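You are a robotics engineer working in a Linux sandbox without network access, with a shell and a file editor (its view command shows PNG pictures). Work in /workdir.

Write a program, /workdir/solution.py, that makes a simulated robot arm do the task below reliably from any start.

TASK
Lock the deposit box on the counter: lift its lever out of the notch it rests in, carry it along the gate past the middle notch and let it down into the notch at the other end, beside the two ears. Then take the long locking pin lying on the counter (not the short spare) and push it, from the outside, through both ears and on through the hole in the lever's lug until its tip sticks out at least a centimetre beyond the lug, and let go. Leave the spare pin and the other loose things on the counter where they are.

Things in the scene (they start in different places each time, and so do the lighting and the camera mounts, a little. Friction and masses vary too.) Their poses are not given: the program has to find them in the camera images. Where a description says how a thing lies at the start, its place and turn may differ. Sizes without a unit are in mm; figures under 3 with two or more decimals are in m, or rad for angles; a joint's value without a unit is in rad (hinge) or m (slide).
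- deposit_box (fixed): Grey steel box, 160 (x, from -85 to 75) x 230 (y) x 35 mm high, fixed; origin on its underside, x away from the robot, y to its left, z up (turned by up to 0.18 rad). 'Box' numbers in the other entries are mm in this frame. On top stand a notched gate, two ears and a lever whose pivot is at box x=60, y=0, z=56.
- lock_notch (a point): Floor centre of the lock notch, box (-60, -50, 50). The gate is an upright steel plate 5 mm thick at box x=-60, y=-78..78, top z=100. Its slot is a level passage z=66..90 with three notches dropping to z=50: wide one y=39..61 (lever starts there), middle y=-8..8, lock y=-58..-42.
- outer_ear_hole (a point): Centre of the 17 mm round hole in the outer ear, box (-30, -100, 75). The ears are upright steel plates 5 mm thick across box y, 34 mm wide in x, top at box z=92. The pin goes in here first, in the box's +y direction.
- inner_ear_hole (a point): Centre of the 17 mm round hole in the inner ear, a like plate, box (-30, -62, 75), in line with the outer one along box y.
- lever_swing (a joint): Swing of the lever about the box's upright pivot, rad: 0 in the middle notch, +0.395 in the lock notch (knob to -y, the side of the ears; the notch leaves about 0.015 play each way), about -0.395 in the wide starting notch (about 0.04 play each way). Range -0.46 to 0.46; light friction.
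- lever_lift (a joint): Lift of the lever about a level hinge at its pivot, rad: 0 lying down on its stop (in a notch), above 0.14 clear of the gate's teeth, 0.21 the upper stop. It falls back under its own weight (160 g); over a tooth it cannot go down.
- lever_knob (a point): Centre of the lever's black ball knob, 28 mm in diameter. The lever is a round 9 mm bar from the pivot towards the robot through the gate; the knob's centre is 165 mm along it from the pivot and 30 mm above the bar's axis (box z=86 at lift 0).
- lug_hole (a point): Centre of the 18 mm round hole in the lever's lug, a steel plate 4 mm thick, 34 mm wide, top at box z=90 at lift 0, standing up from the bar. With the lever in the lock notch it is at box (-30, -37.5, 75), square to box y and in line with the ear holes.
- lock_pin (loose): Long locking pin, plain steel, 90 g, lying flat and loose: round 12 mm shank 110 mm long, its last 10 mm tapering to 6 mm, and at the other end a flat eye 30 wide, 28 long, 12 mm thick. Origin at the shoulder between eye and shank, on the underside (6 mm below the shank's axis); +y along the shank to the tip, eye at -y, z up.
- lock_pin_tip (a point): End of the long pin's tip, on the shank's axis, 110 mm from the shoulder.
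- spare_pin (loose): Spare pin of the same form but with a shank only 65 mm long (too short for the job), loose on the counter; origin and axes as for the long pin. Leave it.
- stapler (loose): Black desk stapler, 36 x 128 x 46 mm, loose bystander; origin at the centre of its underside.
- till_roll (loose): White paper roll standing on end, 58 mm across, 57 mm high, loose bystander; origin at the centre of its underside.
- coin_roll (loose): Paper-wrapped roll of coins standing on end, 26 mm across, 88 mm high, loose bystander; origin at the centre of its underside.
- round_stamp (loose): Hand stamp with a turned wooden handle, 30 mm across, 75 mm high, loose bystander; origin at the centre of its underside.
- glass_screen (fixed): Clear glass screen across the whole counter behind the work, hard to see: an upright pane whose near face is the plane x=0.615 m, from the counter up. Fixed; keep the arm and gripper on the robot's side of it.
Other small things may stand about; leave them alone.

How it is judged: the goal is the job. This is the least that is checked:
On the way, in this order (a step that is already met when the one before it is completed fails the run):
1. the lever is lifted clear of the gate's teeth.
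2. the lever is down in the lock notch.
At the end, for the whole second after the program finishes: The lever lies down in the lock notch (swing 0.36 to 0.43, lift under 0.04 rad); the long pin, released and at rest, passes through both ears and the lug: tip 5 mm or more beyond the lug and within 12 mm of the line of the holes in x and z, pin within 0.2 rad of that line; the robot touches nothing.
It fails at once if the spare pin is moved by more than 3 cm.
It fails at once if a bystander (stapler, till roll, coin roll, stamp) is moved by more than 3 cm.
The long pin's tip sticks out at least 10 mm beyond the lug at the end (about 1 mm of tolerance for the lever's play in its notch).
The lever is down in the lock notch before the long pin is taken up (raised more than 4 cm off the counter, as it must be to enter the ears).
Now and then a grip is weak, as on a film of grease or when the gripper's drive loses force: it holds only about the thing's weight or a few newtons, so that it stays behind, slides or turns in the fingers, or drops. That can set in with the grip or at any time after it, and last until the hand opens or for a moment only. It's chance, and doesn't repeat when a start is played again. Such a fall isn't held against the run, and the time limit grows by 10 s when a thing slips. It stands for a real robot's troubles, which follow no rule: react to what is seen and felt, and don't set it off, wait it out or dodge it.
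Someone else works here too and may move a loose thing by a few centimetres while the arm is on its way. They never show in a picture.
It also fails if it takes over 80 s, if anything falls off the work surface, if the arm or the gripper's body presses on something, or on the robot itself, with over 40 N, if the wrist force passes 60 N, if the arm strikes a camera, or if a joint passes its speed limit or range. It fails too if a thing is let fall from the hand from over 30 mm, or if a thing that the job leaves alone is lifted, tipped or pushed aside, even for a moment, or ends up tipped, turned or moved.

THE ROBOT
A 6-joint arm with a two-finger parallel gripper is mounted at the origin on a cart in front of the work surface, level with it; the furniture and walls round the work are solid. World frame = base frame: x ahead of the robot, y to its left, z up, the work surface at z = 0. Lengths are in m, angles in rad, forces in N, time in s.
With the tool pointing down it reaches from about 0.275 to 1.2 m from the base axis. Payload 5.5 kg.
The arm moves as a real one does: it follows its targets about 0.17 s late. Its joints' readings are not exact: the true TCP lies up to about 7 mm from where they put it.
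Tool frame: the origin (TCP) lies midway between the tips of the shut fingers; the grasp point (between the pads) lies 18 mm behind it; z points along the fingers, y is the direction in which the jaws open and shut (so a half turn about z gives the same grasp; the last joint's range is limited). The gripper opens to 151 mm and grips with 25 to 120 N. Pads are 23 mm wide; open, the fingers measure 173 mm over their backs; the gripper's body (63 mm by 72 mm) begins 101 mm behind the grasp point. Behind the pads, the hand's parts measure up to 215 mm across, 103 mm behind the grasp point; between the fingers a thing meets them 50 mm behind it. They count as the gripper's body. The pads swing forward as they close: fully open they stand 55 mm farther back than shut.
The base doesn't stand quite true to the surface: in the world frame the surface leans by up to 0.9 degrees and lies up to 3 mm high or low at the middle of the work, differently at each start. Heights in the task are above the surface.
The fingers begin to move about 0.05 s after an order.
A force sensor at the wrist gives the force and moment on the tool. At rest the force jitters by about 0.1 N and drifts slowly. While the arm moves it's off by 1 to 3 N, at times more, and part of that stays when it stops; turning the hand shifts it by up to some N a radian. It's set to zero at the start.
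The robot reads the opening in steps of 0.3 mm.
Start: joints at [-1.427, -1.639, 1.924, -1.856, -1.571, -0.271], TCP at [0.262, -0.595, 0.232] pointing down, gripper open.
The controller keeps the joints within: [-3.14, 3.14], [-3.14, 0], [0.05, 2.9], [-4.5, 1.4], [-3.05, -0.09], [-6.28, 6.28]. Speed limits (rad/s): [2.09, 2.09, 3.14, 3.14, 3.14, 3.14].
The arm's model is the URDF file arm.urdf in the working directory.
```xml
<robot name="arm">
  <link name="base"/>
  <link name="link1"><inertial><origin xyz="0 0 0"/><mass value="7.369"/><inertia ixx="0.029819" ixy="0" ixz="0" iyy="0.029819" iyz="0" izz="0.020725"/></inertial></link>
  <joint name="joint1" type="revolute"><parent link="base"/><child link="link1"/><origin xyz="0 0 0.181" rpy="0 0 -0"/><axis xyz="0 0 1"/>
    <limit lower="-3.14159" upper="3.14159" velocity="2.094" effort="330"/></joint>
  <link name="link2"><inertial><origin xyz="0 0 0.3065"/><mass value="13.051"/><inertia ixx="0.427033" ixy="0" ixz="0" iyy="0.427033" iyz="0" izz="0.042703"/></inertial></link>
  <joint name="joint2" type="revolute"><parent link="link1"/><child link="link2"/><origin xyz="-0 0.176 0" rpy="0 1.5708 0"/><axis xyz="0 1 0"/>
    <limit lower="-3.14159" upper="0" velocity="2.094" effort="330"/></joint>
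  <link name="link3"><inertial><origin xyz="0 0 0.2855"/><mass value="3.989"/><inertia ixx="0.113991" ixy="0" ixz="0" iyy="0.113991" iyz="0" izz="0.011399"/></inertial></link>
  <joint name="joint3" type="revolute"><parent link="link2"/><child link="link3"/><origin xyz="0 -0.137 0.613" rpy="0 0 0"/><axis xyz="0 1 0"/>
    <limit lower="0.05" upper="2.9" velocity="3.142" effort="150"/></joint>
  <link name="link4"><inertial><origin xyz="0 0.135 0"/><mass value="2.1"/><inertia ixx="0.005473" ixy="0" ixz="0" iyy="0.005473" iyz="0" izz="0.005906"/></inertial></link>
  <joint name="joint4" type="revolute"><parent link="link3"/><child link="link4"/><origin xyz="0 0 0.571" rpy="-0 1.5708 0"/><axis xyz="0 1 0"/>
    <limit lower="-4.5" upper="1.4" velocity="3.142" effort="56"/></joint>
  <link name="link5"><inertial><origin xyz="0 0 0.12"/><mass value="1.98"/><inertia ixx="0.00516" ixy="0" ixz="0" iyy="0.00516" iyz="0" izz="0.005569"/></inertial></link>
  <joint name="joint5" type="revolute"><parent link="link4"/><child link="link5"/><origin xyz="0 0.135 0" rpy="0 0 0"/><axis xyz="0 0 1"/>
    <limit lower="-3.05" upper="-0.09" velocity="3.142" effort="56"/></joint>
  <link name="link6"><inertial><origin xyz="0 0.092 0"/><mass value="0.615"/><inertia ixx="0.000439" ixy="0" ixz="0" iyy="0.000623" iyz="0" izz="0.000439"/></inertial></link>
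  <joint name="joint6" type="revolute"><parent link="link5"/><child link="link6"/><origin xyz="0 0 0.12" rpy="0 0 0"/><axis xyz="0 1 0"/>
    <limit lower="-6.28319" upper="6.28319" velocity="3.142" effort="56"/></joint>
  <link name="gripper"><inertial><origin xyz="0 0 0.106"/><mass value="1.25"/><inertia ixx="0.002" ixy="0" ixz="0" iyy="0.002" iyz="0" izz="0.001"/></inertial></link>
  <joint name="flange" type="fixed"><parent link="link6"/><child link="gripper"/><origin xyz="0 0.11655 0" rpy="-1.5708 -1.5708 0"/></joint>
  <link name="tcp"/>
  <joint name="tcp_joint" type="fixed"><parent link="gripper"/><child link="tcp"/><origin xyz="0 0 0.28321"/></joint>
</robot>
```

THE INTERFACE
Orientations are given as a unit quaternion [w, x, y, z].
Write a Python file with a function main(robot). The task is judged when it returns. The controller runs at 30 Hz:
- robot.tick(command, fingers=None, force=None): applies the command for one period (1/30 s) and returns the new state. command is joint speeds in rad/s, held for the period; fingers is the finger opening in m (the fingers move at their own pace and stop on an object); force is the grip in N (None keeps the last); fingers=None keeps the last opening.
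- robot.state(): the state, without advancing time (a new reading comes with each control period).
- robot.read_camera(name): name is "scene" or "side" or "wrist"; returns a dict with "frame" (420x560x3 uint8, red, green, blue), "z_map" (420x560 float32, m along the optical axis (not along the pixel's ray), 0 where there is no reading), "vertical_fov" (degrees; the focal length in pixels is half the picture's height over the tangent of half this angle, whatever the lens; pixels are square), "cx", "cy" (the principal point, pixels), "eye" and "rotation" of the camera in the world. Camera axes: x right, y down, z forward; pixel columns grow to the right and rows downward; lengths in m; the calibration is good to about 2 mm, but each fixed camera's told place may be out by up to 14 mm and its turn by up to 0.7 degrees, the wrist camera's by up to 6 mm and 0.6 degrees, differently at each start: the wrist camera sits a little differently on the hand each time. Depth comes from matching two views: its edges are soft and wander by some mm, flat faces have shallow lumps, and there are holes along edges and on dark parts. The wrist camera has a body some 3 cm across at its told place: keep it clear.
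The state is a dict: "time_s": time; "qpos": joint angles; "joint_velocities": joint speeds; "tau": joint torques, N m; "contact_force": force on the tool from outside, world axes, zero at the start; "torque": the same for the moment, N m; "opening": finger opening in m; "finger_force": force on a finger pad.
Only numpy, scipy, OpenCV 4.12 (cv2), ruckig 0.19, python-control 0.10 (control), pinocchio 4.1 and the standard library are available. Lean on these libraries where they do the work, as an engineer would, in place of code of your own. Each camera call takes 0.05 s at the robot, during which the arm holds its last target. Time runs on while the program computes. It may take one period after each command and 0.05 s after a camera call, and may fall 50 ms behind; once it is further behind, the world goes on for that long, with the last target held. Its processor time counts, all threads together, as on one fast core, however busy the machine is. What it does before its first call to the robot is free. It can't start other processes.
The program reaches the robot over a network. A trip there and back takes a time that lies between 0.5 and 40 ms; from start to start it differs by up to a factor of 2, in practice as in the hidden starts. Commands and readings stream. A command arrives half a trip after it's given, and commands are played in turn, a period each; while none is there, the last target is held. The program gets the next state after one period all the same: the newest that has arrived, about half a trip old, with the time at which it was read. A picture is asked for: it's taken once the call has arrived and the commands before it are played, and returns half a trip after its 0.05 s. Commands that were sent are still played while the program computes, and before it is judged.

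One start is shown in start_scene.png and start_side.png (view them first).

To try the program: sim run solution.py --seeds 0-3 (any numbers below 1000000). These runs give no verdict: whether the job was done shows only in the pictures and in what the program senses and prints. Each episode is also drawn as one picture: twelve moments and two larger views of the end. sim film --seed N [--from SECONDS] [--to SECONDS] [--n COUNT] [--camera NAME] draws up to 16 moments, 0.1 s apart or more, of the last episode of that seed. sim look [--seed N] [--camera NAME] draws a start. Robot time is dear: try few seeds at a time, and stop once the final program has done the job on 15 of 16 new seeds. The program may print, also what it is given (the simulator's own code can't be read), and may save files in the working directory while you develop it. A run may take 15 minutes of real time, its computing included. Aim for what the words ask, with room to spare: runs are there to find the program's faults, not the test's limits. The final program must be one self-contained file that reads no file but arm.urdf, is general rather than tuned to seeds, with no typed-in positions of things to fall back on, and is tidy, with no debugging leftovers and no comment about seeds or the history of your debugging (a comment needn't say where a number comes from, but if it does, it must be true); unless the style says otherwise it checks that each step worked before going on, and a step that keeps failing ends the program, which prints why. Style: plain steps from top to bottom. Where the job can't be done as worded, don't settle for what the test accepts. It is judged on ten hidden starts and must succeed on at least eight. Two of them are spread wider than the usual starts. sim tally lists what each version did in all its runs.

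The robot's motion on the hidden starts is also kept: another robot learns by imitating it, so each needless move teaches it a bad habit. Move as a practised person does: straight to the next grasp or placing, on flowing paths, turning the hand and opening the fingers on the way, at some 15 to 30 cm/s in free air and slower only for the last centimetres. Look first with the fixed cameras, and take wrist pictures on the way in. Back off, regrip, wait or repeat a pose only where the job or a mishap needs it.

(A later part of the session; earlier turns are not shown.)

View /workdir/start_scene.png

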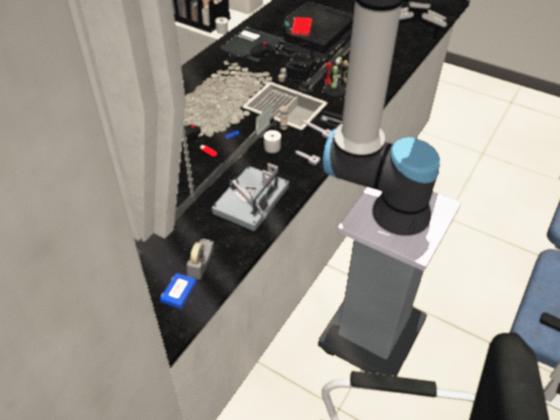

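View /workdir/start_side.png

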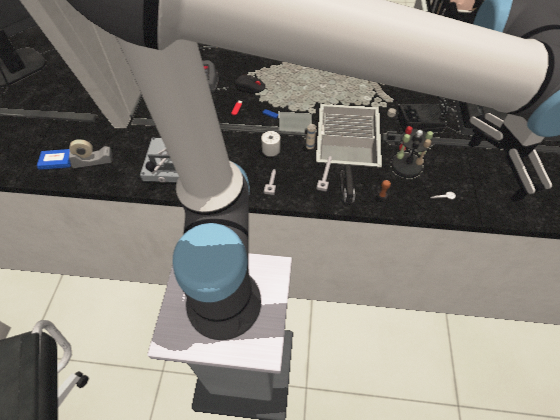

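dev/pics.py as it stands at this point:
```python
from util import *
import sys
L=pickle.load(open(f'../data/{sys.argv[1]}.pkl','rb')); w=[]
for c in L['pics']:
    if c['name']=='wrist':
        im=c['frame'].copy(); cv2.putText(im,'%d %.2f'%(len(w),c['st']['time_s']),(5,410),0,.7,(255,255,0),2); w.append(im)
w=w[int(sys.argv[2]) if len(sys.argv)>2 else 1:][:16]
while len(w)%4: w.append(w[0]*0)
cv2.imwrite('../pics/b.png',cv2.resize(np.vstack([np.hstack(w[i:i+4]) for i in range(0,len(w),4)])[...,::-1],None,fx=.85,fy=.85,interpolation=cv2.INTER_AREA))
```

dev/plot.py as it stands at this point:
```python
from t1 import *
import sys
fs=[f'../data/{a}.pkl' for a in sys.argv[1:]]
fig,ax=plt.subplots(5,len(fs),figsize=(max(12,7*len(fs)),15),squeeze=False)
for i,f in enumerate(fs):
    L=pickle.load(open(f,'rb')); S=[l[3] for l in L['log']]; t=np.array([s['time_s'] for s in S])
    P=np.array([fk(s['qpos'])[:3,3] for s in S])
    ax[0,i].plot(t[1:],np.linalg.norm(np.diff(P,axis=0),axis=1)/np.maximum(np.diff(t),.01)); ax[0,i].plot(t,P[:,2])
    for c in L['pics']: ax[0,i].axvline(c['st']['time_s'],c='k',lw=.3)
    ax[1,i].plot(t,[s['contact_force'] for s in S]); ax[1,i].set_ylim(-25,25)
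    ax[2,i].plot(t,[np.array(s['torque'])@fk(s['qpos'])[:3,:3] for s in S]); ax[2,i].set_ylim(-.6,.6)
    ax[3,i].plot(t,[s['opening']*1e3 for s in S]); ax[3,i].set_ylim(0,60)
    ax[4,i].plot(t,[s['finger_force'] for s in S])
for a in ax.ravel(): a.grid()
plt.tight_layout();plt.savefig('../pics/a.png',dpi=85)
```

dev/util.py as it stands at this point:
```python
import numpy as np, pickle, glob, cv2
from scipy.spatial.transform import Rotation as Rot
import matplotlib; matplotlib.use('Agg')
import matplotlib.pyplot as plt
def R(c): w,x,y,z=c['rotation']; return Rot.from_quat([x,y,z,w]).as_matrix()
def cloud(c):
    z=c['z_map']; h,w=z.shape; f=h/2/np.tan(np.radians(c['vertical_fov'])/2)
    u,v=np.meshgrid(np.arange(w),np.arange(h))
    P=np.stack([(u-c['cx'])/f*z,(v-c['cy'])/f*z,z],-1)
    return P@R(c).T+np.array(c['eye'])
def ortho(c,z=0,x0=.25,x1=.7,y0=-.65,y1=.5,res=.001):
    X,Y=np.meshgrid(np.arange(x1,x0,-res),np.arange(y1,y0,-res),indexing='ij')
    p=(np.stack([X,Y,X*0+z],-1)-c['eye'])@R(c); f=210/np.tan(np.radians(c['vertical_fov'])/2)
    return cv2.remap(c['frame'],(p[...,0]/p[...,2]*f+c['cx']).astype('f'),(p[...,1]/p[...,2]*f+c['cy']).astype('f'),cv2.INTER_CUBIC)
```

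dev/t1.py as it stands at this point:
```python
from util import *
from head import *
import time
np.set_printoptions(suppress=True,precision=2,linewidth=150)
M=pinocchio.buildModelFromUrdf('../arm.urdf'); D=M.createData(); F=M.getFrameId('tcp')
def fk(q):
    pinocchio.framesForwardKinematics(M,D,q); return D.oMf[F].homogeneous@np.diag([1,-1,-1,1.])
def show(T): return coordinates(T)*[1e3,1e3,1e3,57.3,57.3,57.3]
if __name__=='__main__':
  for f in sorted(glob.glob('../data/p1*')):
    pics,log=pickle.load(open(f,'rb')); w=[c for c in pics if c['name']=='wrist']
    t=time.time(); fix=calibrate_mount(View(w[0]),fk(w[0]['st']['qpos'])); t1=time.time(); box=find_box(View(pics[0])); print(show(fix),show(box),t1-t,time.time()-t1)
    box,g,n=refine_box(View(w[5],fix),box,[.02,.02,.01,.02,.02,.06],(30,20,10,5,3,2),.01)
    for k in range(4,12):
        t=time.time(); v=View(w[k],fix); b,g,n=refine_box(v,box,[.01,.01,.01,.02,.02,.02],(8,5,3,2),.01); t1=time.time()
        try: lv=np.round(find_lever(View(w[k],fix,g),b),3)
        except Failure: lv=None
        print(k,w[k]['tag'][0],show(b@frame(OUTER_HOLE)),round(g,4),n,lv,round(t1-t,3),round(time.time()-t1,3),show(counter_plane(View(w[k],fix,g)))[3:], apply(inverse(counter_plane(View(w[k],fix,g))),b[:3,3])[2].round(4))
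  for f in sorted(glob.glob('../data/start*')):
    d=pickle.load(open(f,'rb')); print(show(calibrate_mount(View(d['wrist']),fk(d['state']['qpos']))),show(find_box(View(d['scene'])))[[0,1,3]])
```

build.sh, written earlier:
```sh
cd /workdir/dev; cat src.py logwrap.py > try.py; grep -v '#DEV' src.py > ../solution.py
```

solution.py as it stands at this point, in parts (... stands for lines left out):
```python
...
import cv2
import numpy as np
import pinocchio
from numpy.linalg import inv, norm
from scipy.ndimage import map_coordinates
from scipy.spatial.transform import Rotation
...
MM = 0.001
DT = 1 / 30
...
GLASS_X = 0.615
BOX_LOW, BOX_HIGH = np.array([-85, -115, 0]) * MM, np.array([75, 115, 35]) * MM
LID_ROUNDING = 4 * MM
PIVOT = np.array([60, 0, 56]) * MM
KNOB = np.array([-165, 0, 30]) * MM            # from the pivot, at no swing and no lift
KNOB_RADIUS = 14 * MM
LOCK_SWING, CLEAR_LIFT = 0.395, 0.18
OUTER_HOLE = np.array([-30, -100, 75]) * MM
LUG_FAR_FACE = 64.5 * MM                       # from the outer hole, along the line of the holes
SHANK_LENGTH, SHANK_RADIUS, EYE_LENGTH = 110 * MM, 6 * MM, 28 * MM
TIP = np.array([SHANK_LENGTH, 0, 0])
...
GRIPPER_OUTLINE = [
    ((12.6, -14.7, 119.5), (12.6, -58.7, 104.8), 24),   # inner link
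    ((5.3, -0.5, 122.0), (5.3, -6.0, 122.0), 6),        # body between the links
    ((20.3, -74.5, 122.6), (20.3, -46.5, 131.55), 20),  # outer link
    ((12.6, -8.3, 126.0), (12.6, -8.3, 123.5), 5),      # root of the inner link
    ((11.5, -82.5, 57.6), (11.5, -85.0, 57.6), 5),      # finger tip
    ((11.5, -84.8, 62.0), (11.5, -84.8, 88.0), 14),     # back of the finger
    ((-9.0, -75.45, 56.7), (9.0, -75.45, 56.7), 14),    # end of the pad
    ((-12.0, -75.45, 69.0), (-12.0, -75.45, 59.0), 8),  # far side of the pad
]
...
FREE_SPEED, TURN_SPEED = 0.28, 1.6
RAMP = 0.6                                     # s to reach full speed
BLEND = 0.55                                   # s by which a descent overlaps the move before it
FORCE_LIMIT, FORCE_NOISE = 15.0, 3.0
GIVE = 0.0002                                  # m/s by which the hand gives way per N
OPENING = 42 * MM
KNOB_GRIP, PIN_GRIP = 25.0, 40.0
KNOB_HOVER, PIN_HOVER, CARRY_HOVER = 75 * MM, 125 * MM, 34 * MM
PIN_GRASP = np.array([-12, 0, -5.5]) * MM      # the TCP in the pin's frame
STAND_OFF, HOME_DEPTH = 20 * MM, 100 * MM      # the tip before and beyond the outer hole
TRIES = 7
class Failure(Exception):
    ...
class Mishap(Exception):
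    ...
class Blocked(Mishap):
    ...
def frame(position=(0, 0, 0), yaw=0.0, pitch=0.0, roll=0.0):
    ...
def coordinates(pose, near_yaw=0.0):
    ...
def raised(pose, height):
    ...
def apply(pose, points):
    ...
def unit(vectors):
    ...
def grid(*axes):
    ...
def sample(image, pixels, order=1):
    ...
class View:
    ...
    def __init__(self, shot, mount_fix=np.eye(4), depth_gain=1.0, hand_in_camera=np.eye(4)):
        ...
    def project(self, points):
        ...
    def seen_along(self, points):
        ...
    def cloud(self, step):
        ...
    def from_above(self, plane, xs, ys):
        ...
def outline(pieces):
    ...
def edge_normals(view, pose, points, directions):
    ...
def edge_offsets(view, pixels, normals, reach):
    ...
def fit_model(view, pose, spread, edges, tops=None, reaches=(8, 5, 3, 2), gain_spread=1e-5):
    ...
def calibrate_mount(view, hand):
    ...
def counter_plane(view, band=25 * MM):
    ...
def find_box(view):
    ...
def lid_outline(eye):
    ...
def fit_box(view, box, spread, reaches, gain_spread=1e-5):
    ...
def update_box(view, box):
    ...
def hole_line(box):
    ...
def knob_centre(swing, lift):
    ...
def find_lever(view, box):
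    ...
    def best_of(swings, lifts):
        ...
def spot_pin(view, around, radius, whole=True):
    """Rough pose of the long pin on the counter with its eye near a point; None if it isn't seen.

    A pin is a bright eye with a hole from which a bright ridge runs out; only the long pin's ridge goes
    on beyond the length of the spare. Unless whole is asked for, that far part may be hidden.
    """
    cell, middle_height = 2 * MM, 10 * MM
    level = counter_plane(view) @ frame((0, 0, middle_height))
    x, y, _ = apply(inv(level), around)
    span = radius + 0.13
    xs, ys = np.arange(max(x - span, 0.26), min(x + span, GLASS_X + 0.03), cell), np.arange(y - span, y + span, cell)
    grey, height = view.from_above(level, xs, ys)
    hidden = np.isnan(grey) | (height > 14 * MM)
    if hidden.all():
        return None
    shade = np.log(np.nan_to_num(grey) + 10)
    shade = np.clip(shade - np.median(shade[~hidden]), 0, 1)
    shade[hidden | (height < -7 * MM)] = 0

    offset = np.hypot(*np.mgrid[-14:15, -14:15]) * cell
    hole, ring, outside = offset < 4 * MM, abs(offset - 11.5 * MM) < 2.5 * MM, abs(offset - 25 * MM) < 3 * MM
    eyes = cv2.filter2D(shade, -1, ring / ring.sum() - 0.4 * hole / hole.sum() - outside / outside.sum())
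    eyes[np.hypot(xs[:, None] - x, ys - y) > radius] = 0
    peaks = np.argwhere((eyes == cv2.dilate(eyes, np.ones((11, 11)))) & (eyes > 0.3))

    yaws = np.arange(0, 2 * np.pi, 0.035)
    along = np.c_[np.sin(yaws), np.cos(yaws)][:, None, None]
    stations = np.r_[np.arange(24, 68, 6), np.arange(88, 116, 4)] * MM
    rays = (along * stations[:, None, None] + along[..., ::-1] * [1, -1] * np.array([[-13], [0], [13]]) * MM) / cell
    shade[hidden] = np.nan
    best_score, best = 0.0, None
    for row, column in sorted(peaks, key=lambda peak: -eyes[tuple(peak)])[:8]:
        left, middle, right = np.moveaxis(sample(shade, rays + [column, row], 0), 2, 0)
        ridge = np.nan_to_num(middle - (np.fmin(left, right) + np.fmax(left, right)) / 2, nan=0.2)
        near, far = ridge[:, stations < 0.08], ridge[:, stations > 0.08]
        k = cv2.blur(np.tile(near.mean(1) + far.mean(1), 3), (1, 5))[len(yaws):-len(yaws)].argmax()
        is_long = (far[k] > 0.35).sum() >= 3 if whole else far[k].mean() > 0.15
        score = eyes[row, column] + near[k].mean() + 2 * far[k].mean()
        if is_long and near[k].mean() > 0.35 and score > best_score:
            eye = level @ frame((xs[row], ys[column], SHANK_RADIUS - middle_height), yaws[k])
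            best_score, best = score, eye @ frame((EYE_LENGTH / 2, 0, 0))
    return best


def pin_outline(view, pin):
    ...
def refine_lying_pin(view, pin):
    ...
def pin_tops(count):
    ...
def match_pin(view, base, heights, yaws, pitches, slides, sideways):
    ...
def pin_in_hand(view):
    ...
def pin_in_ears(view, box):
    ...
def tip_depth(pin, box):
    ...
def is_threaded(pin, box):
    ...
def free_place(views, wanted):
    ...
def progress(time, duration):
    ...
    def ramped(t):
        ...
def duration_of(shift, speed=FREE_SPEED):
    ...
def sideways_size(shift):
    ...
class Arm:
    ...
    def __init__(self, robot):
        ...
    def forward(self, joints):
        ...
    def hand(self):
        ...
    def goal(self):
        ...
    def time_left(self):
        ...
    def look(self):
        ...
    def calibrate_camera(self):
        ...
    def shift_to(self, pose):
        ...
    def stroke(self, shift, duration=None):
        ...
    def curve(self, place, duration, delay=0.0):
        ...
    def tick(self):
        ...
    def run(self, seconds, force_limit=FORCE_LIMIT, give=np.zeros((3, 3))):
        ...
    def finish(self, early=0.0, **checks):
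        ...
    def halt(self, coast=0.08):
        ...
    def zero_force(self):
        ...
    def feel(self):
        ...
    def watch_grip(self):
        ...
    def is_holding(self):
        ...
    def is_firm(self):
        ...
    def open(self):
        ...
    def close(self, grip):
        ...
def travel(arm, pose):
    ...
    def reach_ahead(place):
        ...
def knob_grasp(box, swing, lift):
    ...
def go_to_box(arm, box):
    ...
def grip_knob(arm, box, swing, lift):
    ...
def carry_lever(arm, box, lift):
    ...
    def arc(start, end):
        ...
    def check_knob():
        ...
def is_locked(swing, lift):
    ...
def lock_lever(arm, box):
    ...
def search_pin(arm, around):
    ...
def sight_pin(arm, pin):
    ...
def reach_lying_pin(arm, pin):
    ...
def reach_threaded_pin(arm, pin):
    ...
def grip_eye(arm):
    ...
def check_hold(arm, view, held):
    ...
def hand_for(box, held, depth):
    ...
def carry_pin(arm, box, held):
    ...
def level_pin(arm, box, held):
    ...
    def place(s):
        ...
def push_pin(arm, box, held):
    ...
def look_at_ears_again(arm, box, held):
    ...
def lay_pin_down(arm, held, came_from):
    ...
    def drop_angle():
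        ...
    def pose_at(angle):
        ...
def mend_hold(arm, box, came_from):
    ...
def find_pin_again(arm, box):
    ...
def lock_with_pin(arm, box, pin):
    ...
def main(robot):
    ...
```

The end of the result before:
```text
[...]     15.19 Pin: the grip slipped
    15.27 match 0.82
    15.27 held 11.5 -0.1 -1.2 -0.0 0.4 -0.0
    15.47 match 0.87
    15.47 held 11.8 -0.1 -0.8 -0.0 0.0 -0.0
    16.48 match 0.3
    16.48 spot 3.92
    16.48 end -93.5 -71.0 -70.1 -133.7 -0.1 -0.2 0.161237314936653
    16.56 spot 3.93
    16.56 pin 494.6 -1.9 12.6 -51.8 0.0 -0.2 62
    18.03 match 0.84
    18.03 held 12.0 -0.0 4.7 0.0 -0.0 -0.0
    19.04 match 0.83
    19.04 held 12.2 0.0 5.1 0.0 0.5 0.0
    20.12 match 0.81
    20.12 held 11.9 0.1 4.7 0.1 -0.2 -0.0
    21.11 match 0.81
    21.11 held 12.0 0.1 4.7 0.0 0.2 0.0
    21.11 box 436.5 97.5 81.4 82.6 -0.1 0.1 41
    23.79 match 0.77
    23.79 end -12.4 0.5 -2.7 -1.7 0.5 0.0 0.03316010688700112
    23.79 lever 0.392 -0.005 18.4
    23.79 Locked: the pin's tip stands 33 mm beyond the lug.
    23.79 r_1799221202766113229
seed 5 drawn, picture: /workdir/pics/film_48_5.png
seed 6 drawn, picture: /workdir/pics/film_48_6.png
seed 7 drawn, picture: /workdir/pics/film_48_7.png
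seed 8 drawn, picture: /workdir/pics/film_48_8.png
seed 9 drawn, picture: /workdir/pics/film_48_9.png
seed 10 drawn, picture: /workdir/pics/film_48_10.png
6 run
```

```bash
cd /workdir/dev; python3 pics.py r_1799221202766113229; python3 plot.py r_1799221202766113229 r_1799221197851200483; cat > t5.py <<'E'
from util import *
import src; from src import *
from t1 import fk,show
src.print=lambda *a:None
ims=[]
for f in sorted(glob.glob('../data/r_*')):
    L=pickle.load(open(f,'rb')); w=[c for c in L['pics'] if c['name']=='wrist']
    fix=calibrate_mount(View(w[0]),fk(w[0]['st']['qpos'])); v=View(w[1],fix); p=spot_pin(v,v.eye+[0,.08,0],.3)
    im=w[1]['frame'].copy()
    if p is not None:
        for u in v.project(apply(p,pin_outline(v,p)[0]))[0]: cv2.circle(im,tuple(np.round(u).astype(int)),1,(255,0,0),-1)
    ims.append(im[:340,:420])
ims=ims[-12:]
cv2.imwrite('../pics/c.png',np.vstack([np.hstack(ims[i:i+4]) for i in range(0,12,4)])[...,::-1])
E
python3 t5.py
```

View /workdir/pics/c.png

View /workdir/pics/a.png

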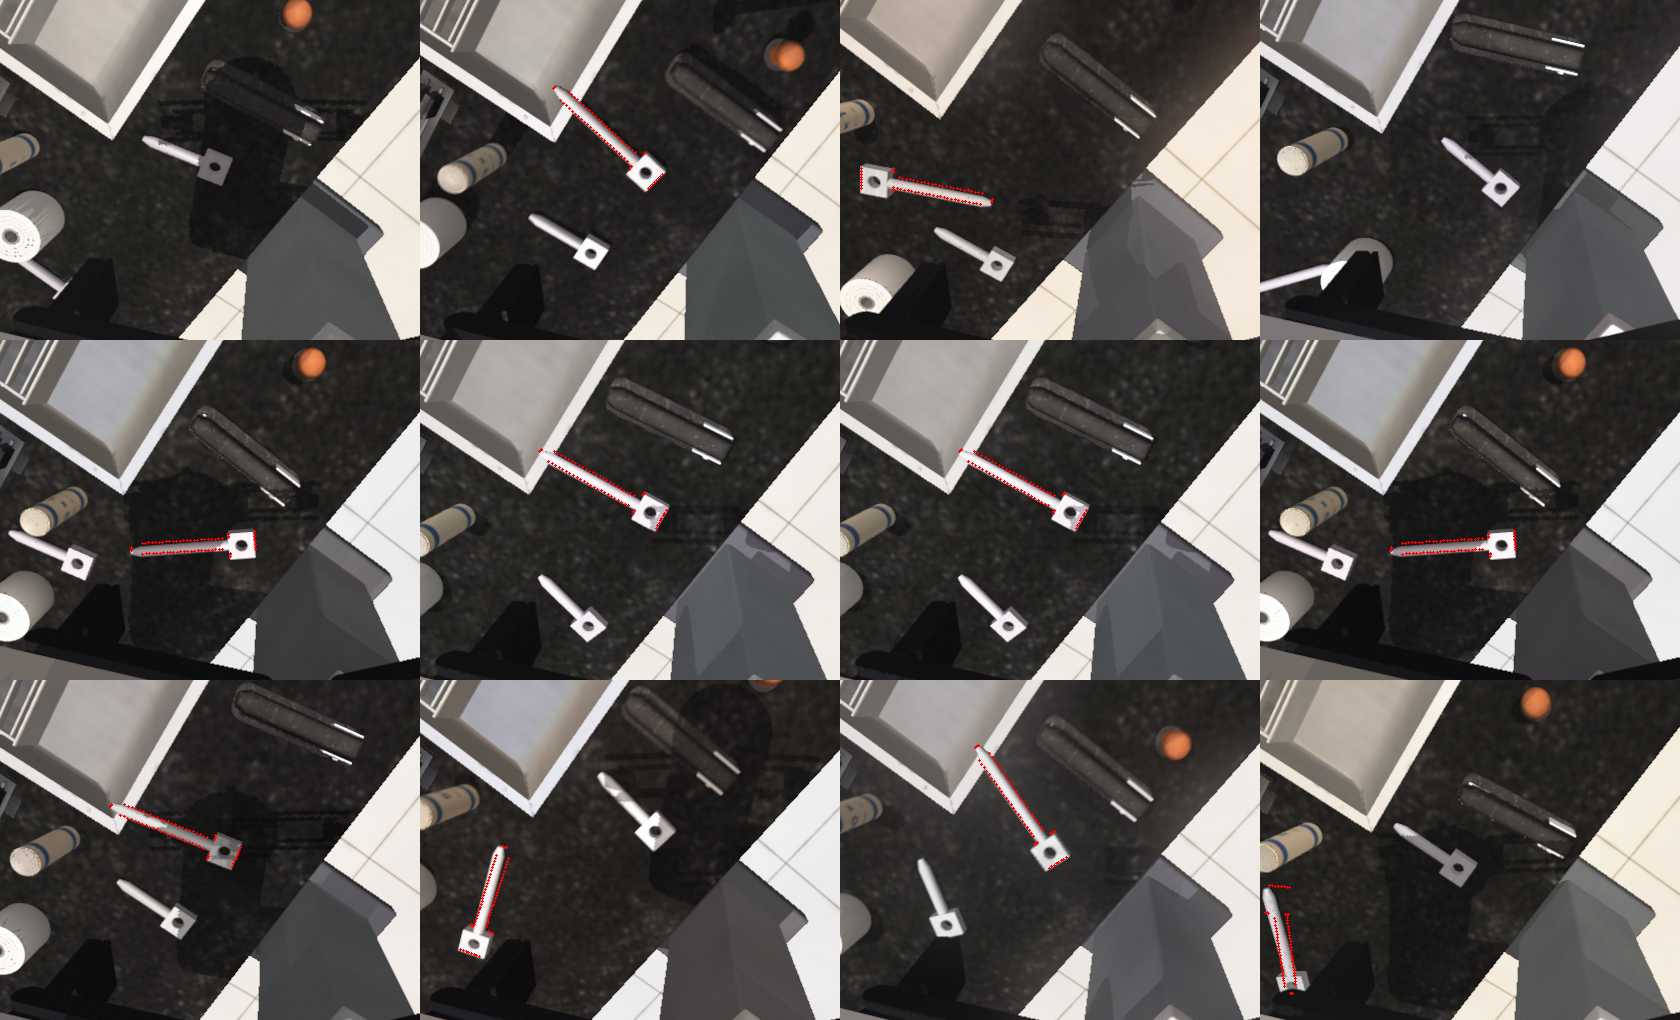

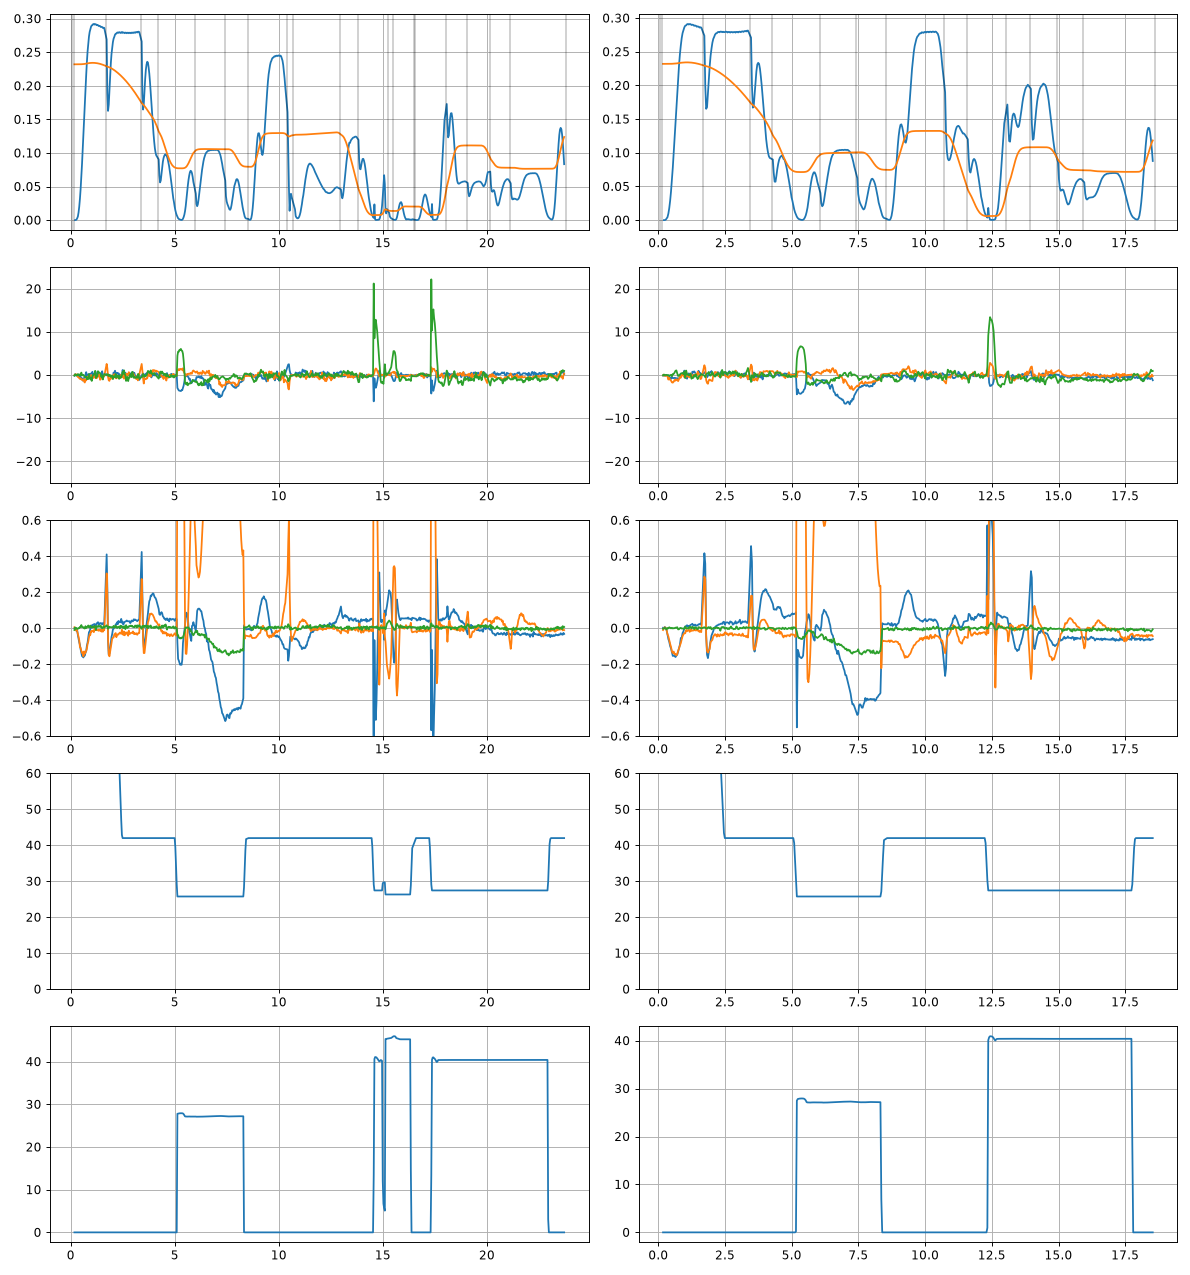

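```bash
cd /workdir/dev; sed -i 's/(eyes > 0.3))/(eyes > (0.55 if whole else 0.4)))/; s/(far\[k\] > 0.35).sum() >= 3/(far[k] > 0.35).sum() >= 4/' src.py; sh build.sh
cat > inj.sh <<'E'
# usage: inj.sh name seed grip_index delay duration opening spoof
cd /workdir/dev; sed -E "s/^( *)print\('(match|spot|pin|box)'.*#DEV/\1pass/" src.py > inj_$1.py; cat logwrap.py >> inj_$1.py; cat >> inj_$1.py <<F
_I = dict(n=-1, last=None, t0=None, feel=None)
def _inject(st, fingers, force, L):
    if fingers == 0 and _I['last'] != 0: _I['n'] += 1; _I['t0'] = st['time_s']
    _I['last'] = fingers
    _I['on'] = fingers == 0 and _I['n'] == $3 and $4 < st['time_s'] - _I['t0'] < $4 + $5
    if _I['on']:
        if _I['feel'] is None: _I['feel'] = st['opening'], st['finger_force']; print('INJECT')
        return $6, force
    return fingers, force
if $7:
    _tick = Arm.tick
    def _t(self):
        _tick(self)
        if _I['on'] and self.state['finger_force'] > 0.05: self.state = dict(self.state, opening=_I['feel'][0], finger_force=_I['feel'][1])
    Arm.tick = _t
F
cd ..; sim run dev/inj_$1.py --seeds $2 > dev/out_$1.txt 2>&1
E
sh inj.sh a 6 1 1.4 0.2 0.036 False; sh inj.sh b 7 1 1.3 99 0.0299 True; sh inj.sh c 5 1 3.3 0.25 0.036 False; sh inj.sh d 9 0 1.2 99 0.0282 False; tail -n 70 out_[abcd].txt
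```

```text
==> out_a.txt <==
seed 6: stopped at 69.82 s: the program stopped with an error, or used up its computing time (69.82 s)
  peaks (forces smoothed over 0.04 s; joint_speed as a share of its limit): {'wrist_N': 14.62, 'joint_speed': 0.36}
  printed:
    Traceback (most recent call last):
      File "/workdir/dev/inj_a.py", line 1046, in main
        pickle.dump(L, open(f'/workdir/data/{name}.pkl', 'wb'))
        ~~~~~~~~~~~^^^^^^^^^^^^^^^^^^^^^^^^^^^^^^^^^^^^^^^^^^^^
    OSError: [Errno 27] File too large
    4.14 lever -0.372 0.005 16.8
    5.92 lever -0.376 0.14 17.2
    7.31 lever 0.316 0.165 17.2
    8.43 lever 0.392 0.0 15.5
    12.95 held 12.6 0.0 5.0 0.1 0.1 0.0
    13.48 INJECT
    13.78 Pin: the grip slipped
    20.74 end -250.8 18.2 -71.8 -25.1 0.3 0.2 -0.18893755924346617
    24.76 held 13.1 0.1 9.5 0.2 -9.4 -0.0
    24.96 Pin: the pin has moved in the fingers
    25.05 held 17.6 0.2 10.2 0.2 -9.4 -0.0
    25.27 held 13.1 0.1 9.4 0.2 -9.3 -0.0
    33.59 end -253.3 21.3 -71.5 -29.1 0.4 0.1 -0.18572017855247291
    37.54 held 13.0 0.1 9.4 0.2 -9.3 -0.0
    37.74 Pin: the pin has moved in the fingers
    37.83 held 17.6 0.1 9.8 0.2 -9.3 -0.0
    38.04 held 13.2 0.1 9.6 0.2 -8.9 -0.0
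    46.37 end -255.6 21.2 -71.5 -29.1 0.4 0.1 -0.18761445747240818
    50.33 held 13.1 0.1 9.3 0.2 -8.6 -0.0
    50.52 Pin: the pin has moved in the fingers
    50.61 held 13.1 0.1 9.3 0.2 -8.5 -0.0
    50.83 held 17.6 0.1 9.7 0.2 -8.8 -0.0
    59.15 end -261.9 24.9 -71.5 -29.1 0.4 0.1 -0.19493627135606356
    63.11 held 17.7 0.1 9.3 0.1 -8.3 -0.0
    63.31 Pin: the pin has moved in the fingers
    63.39 held 13.0 0.1 9.0 0.1 -8.0 -0.0
    63.61 held 13.0 0.1 8.9 0.2 -8.1 -0.0
    64.19 held 17.7 0.1 9.4 0.1 -8.3 -0.0
    64.39 Pin: the pin has moved in the fingers
    64.47 held 13.0 0.1 8.9 0.1 -7.9 -0.0
    64.69 held 13.0 0.1 9.0 0.1 -8.0 -0.0
    65.28 held 12.9 0.1 8.8 0.1 -8.1 -0.0
    66.13 held 13.0 0.1 9.0 0.1 -8.0 -0.0
    67.12 held 13.0 0.1 9.0 0.1 -8.2 -0.0
    69.80 end -10.4 -3.6 -2.5 3.0 0.1 0.0 0.0349038168013919
    69.80 lever 0.4 0.0 16.0
    69.80 Locked: the pin's tip stands 35 mm beyond the lug.
    69.80 r_1799221374792451561
seed 6 drawn, picture: /workdir/pics/film_49_6.png
1 run

==> out_b.txt <==
seed 7: ran (24.59 s, 0.07 s of it while the program computed)
  peaks (forces smoothed over 0.04 s; joint_speed as a share of its limit): {'wrist_N': 17.94, 'joint_speed': 0.34}
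  printed:
    4.24 lever -0.412 -0.01 16.2
    6.03 lever -0.404 0.145 15.7
    7.47 lever 0.336 0.17 17.9
    8.59 lever 0.388 0.0 16.5
    13.15 held 12.6 0.0 5.4 0.1 0.2 0.0
    13.58 INJECT
    14.57 held 4.6 0.0 -8.4 0.0 48.4 0.0
    14.77 Pin: the pin has moved in the fingers
    14.85 held 5.7 0.0 -7.4 -0.0 44.7 -0.0
    15.07 held 5.4 0.0 -7.8 0.0 45.9 0.0
    17.38 end -170.8 2.0 -70.7 -1.8 0.4 -0.0 -0.12478636742250866
    18.92 held 12.4 0.0 5.1 -0.0 0.2 -0.0
    19.51 held 12.4 -0.0 5.1 -0.0 0.3 -0.0
    20.49 held 12.2 -0.0 4.8 -0.0 0.0 -0.0
    23.21 end -11.9 -0.4 -3.2 1.5 0.1 -0.0 0.033595323567994675
    23.21 lever 0.384 -0.01 18.0
    23.21 Locked: the pin's tip stands 34 mm beyond the lug.
    23.21 r_1799221415027681270
seed 7 drawn, picture: /workdir/pics/film_50_7.png
1 run

==> out_c.txt <==
seed 5: ran (24.64 s)
  peaks (forces smoothed over 0.04 s; joint_speed as a share of its limit): {'wrist_N': 14.4, 'joint_speed': 0.35}
  printed:
    4.16 lever -0.416 0.0 15.6
    5.93 lever -0.404 0.145 17.2
    7.38 lever 0.32 0.17 16.4
    8.49 lever 0.384 -0.005 14.3
    12.90 held 12.6 -0.0 5.3 -0.0 0.2 0.0
    14.24 held 12.7 -0.0 5.3 -0.0 0.3 -0.0
    15.22 held 12.5 -0.0 5.0 0.0 -0.0 0.0
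    15.35 INJECT
    15.65 Pin: the grip slipped
    23.32 Stopped: the long pin is not to be found
    23.32 r_1799221456231523921
seed 5 drawn, picture: /workdir/pics/film_51_5.png
1 run

==> out_d.txt <==
seed 9: ran (22.71 s, 0.07 s of it while the program computed)
  peaks (forces smoothed over 0.04 s; joint_speed as a share of its limit): {'wrist_N': 14.02, 'joint_speed': 0.37}; upsets: ['lock_pin was moved 22 mm at 13.0 s']
  printed:
    4.26 lever -0.376 0.005 16.4
    6.04 lever -0.36 0.14 17.1
    6.21 INJECT
    6.51 Lever: the grip slipped
    6.76 lever -0.284 0.12 16.3
    7.38 lever -0.28 0.12 16.6
    8.85 lever -0.28 0.165 17.4
    10.10 lever 0.32 0.17 16.8
    11.25 lever 0.388 -0.005 15.3
    15.77 held 12.3 0.0 5.4 0.0 -0.0 0.0
    16.65 held 12.2 0.0 5.2 0.1 -0.2 -0.0
    17.66 held 12.4 0.0 5.5 0.1 0.2 0.0
    18.64 held 12.3 0.0 5.4 0.1 -0.1 -0.0
    21.32 end -11.3 -0.8 -3.3 0.5 0.1 0.0 0.03417469563218667
    21.32 lever 0.384 -0.005 18.6
    21.32 Locked: the pin's tip stands 34 mm beyond the lug.
    21.32 r_1799221499514623400
seed 9 drawn, picture: /workdir/pics/film_52_9.png
1 run
```

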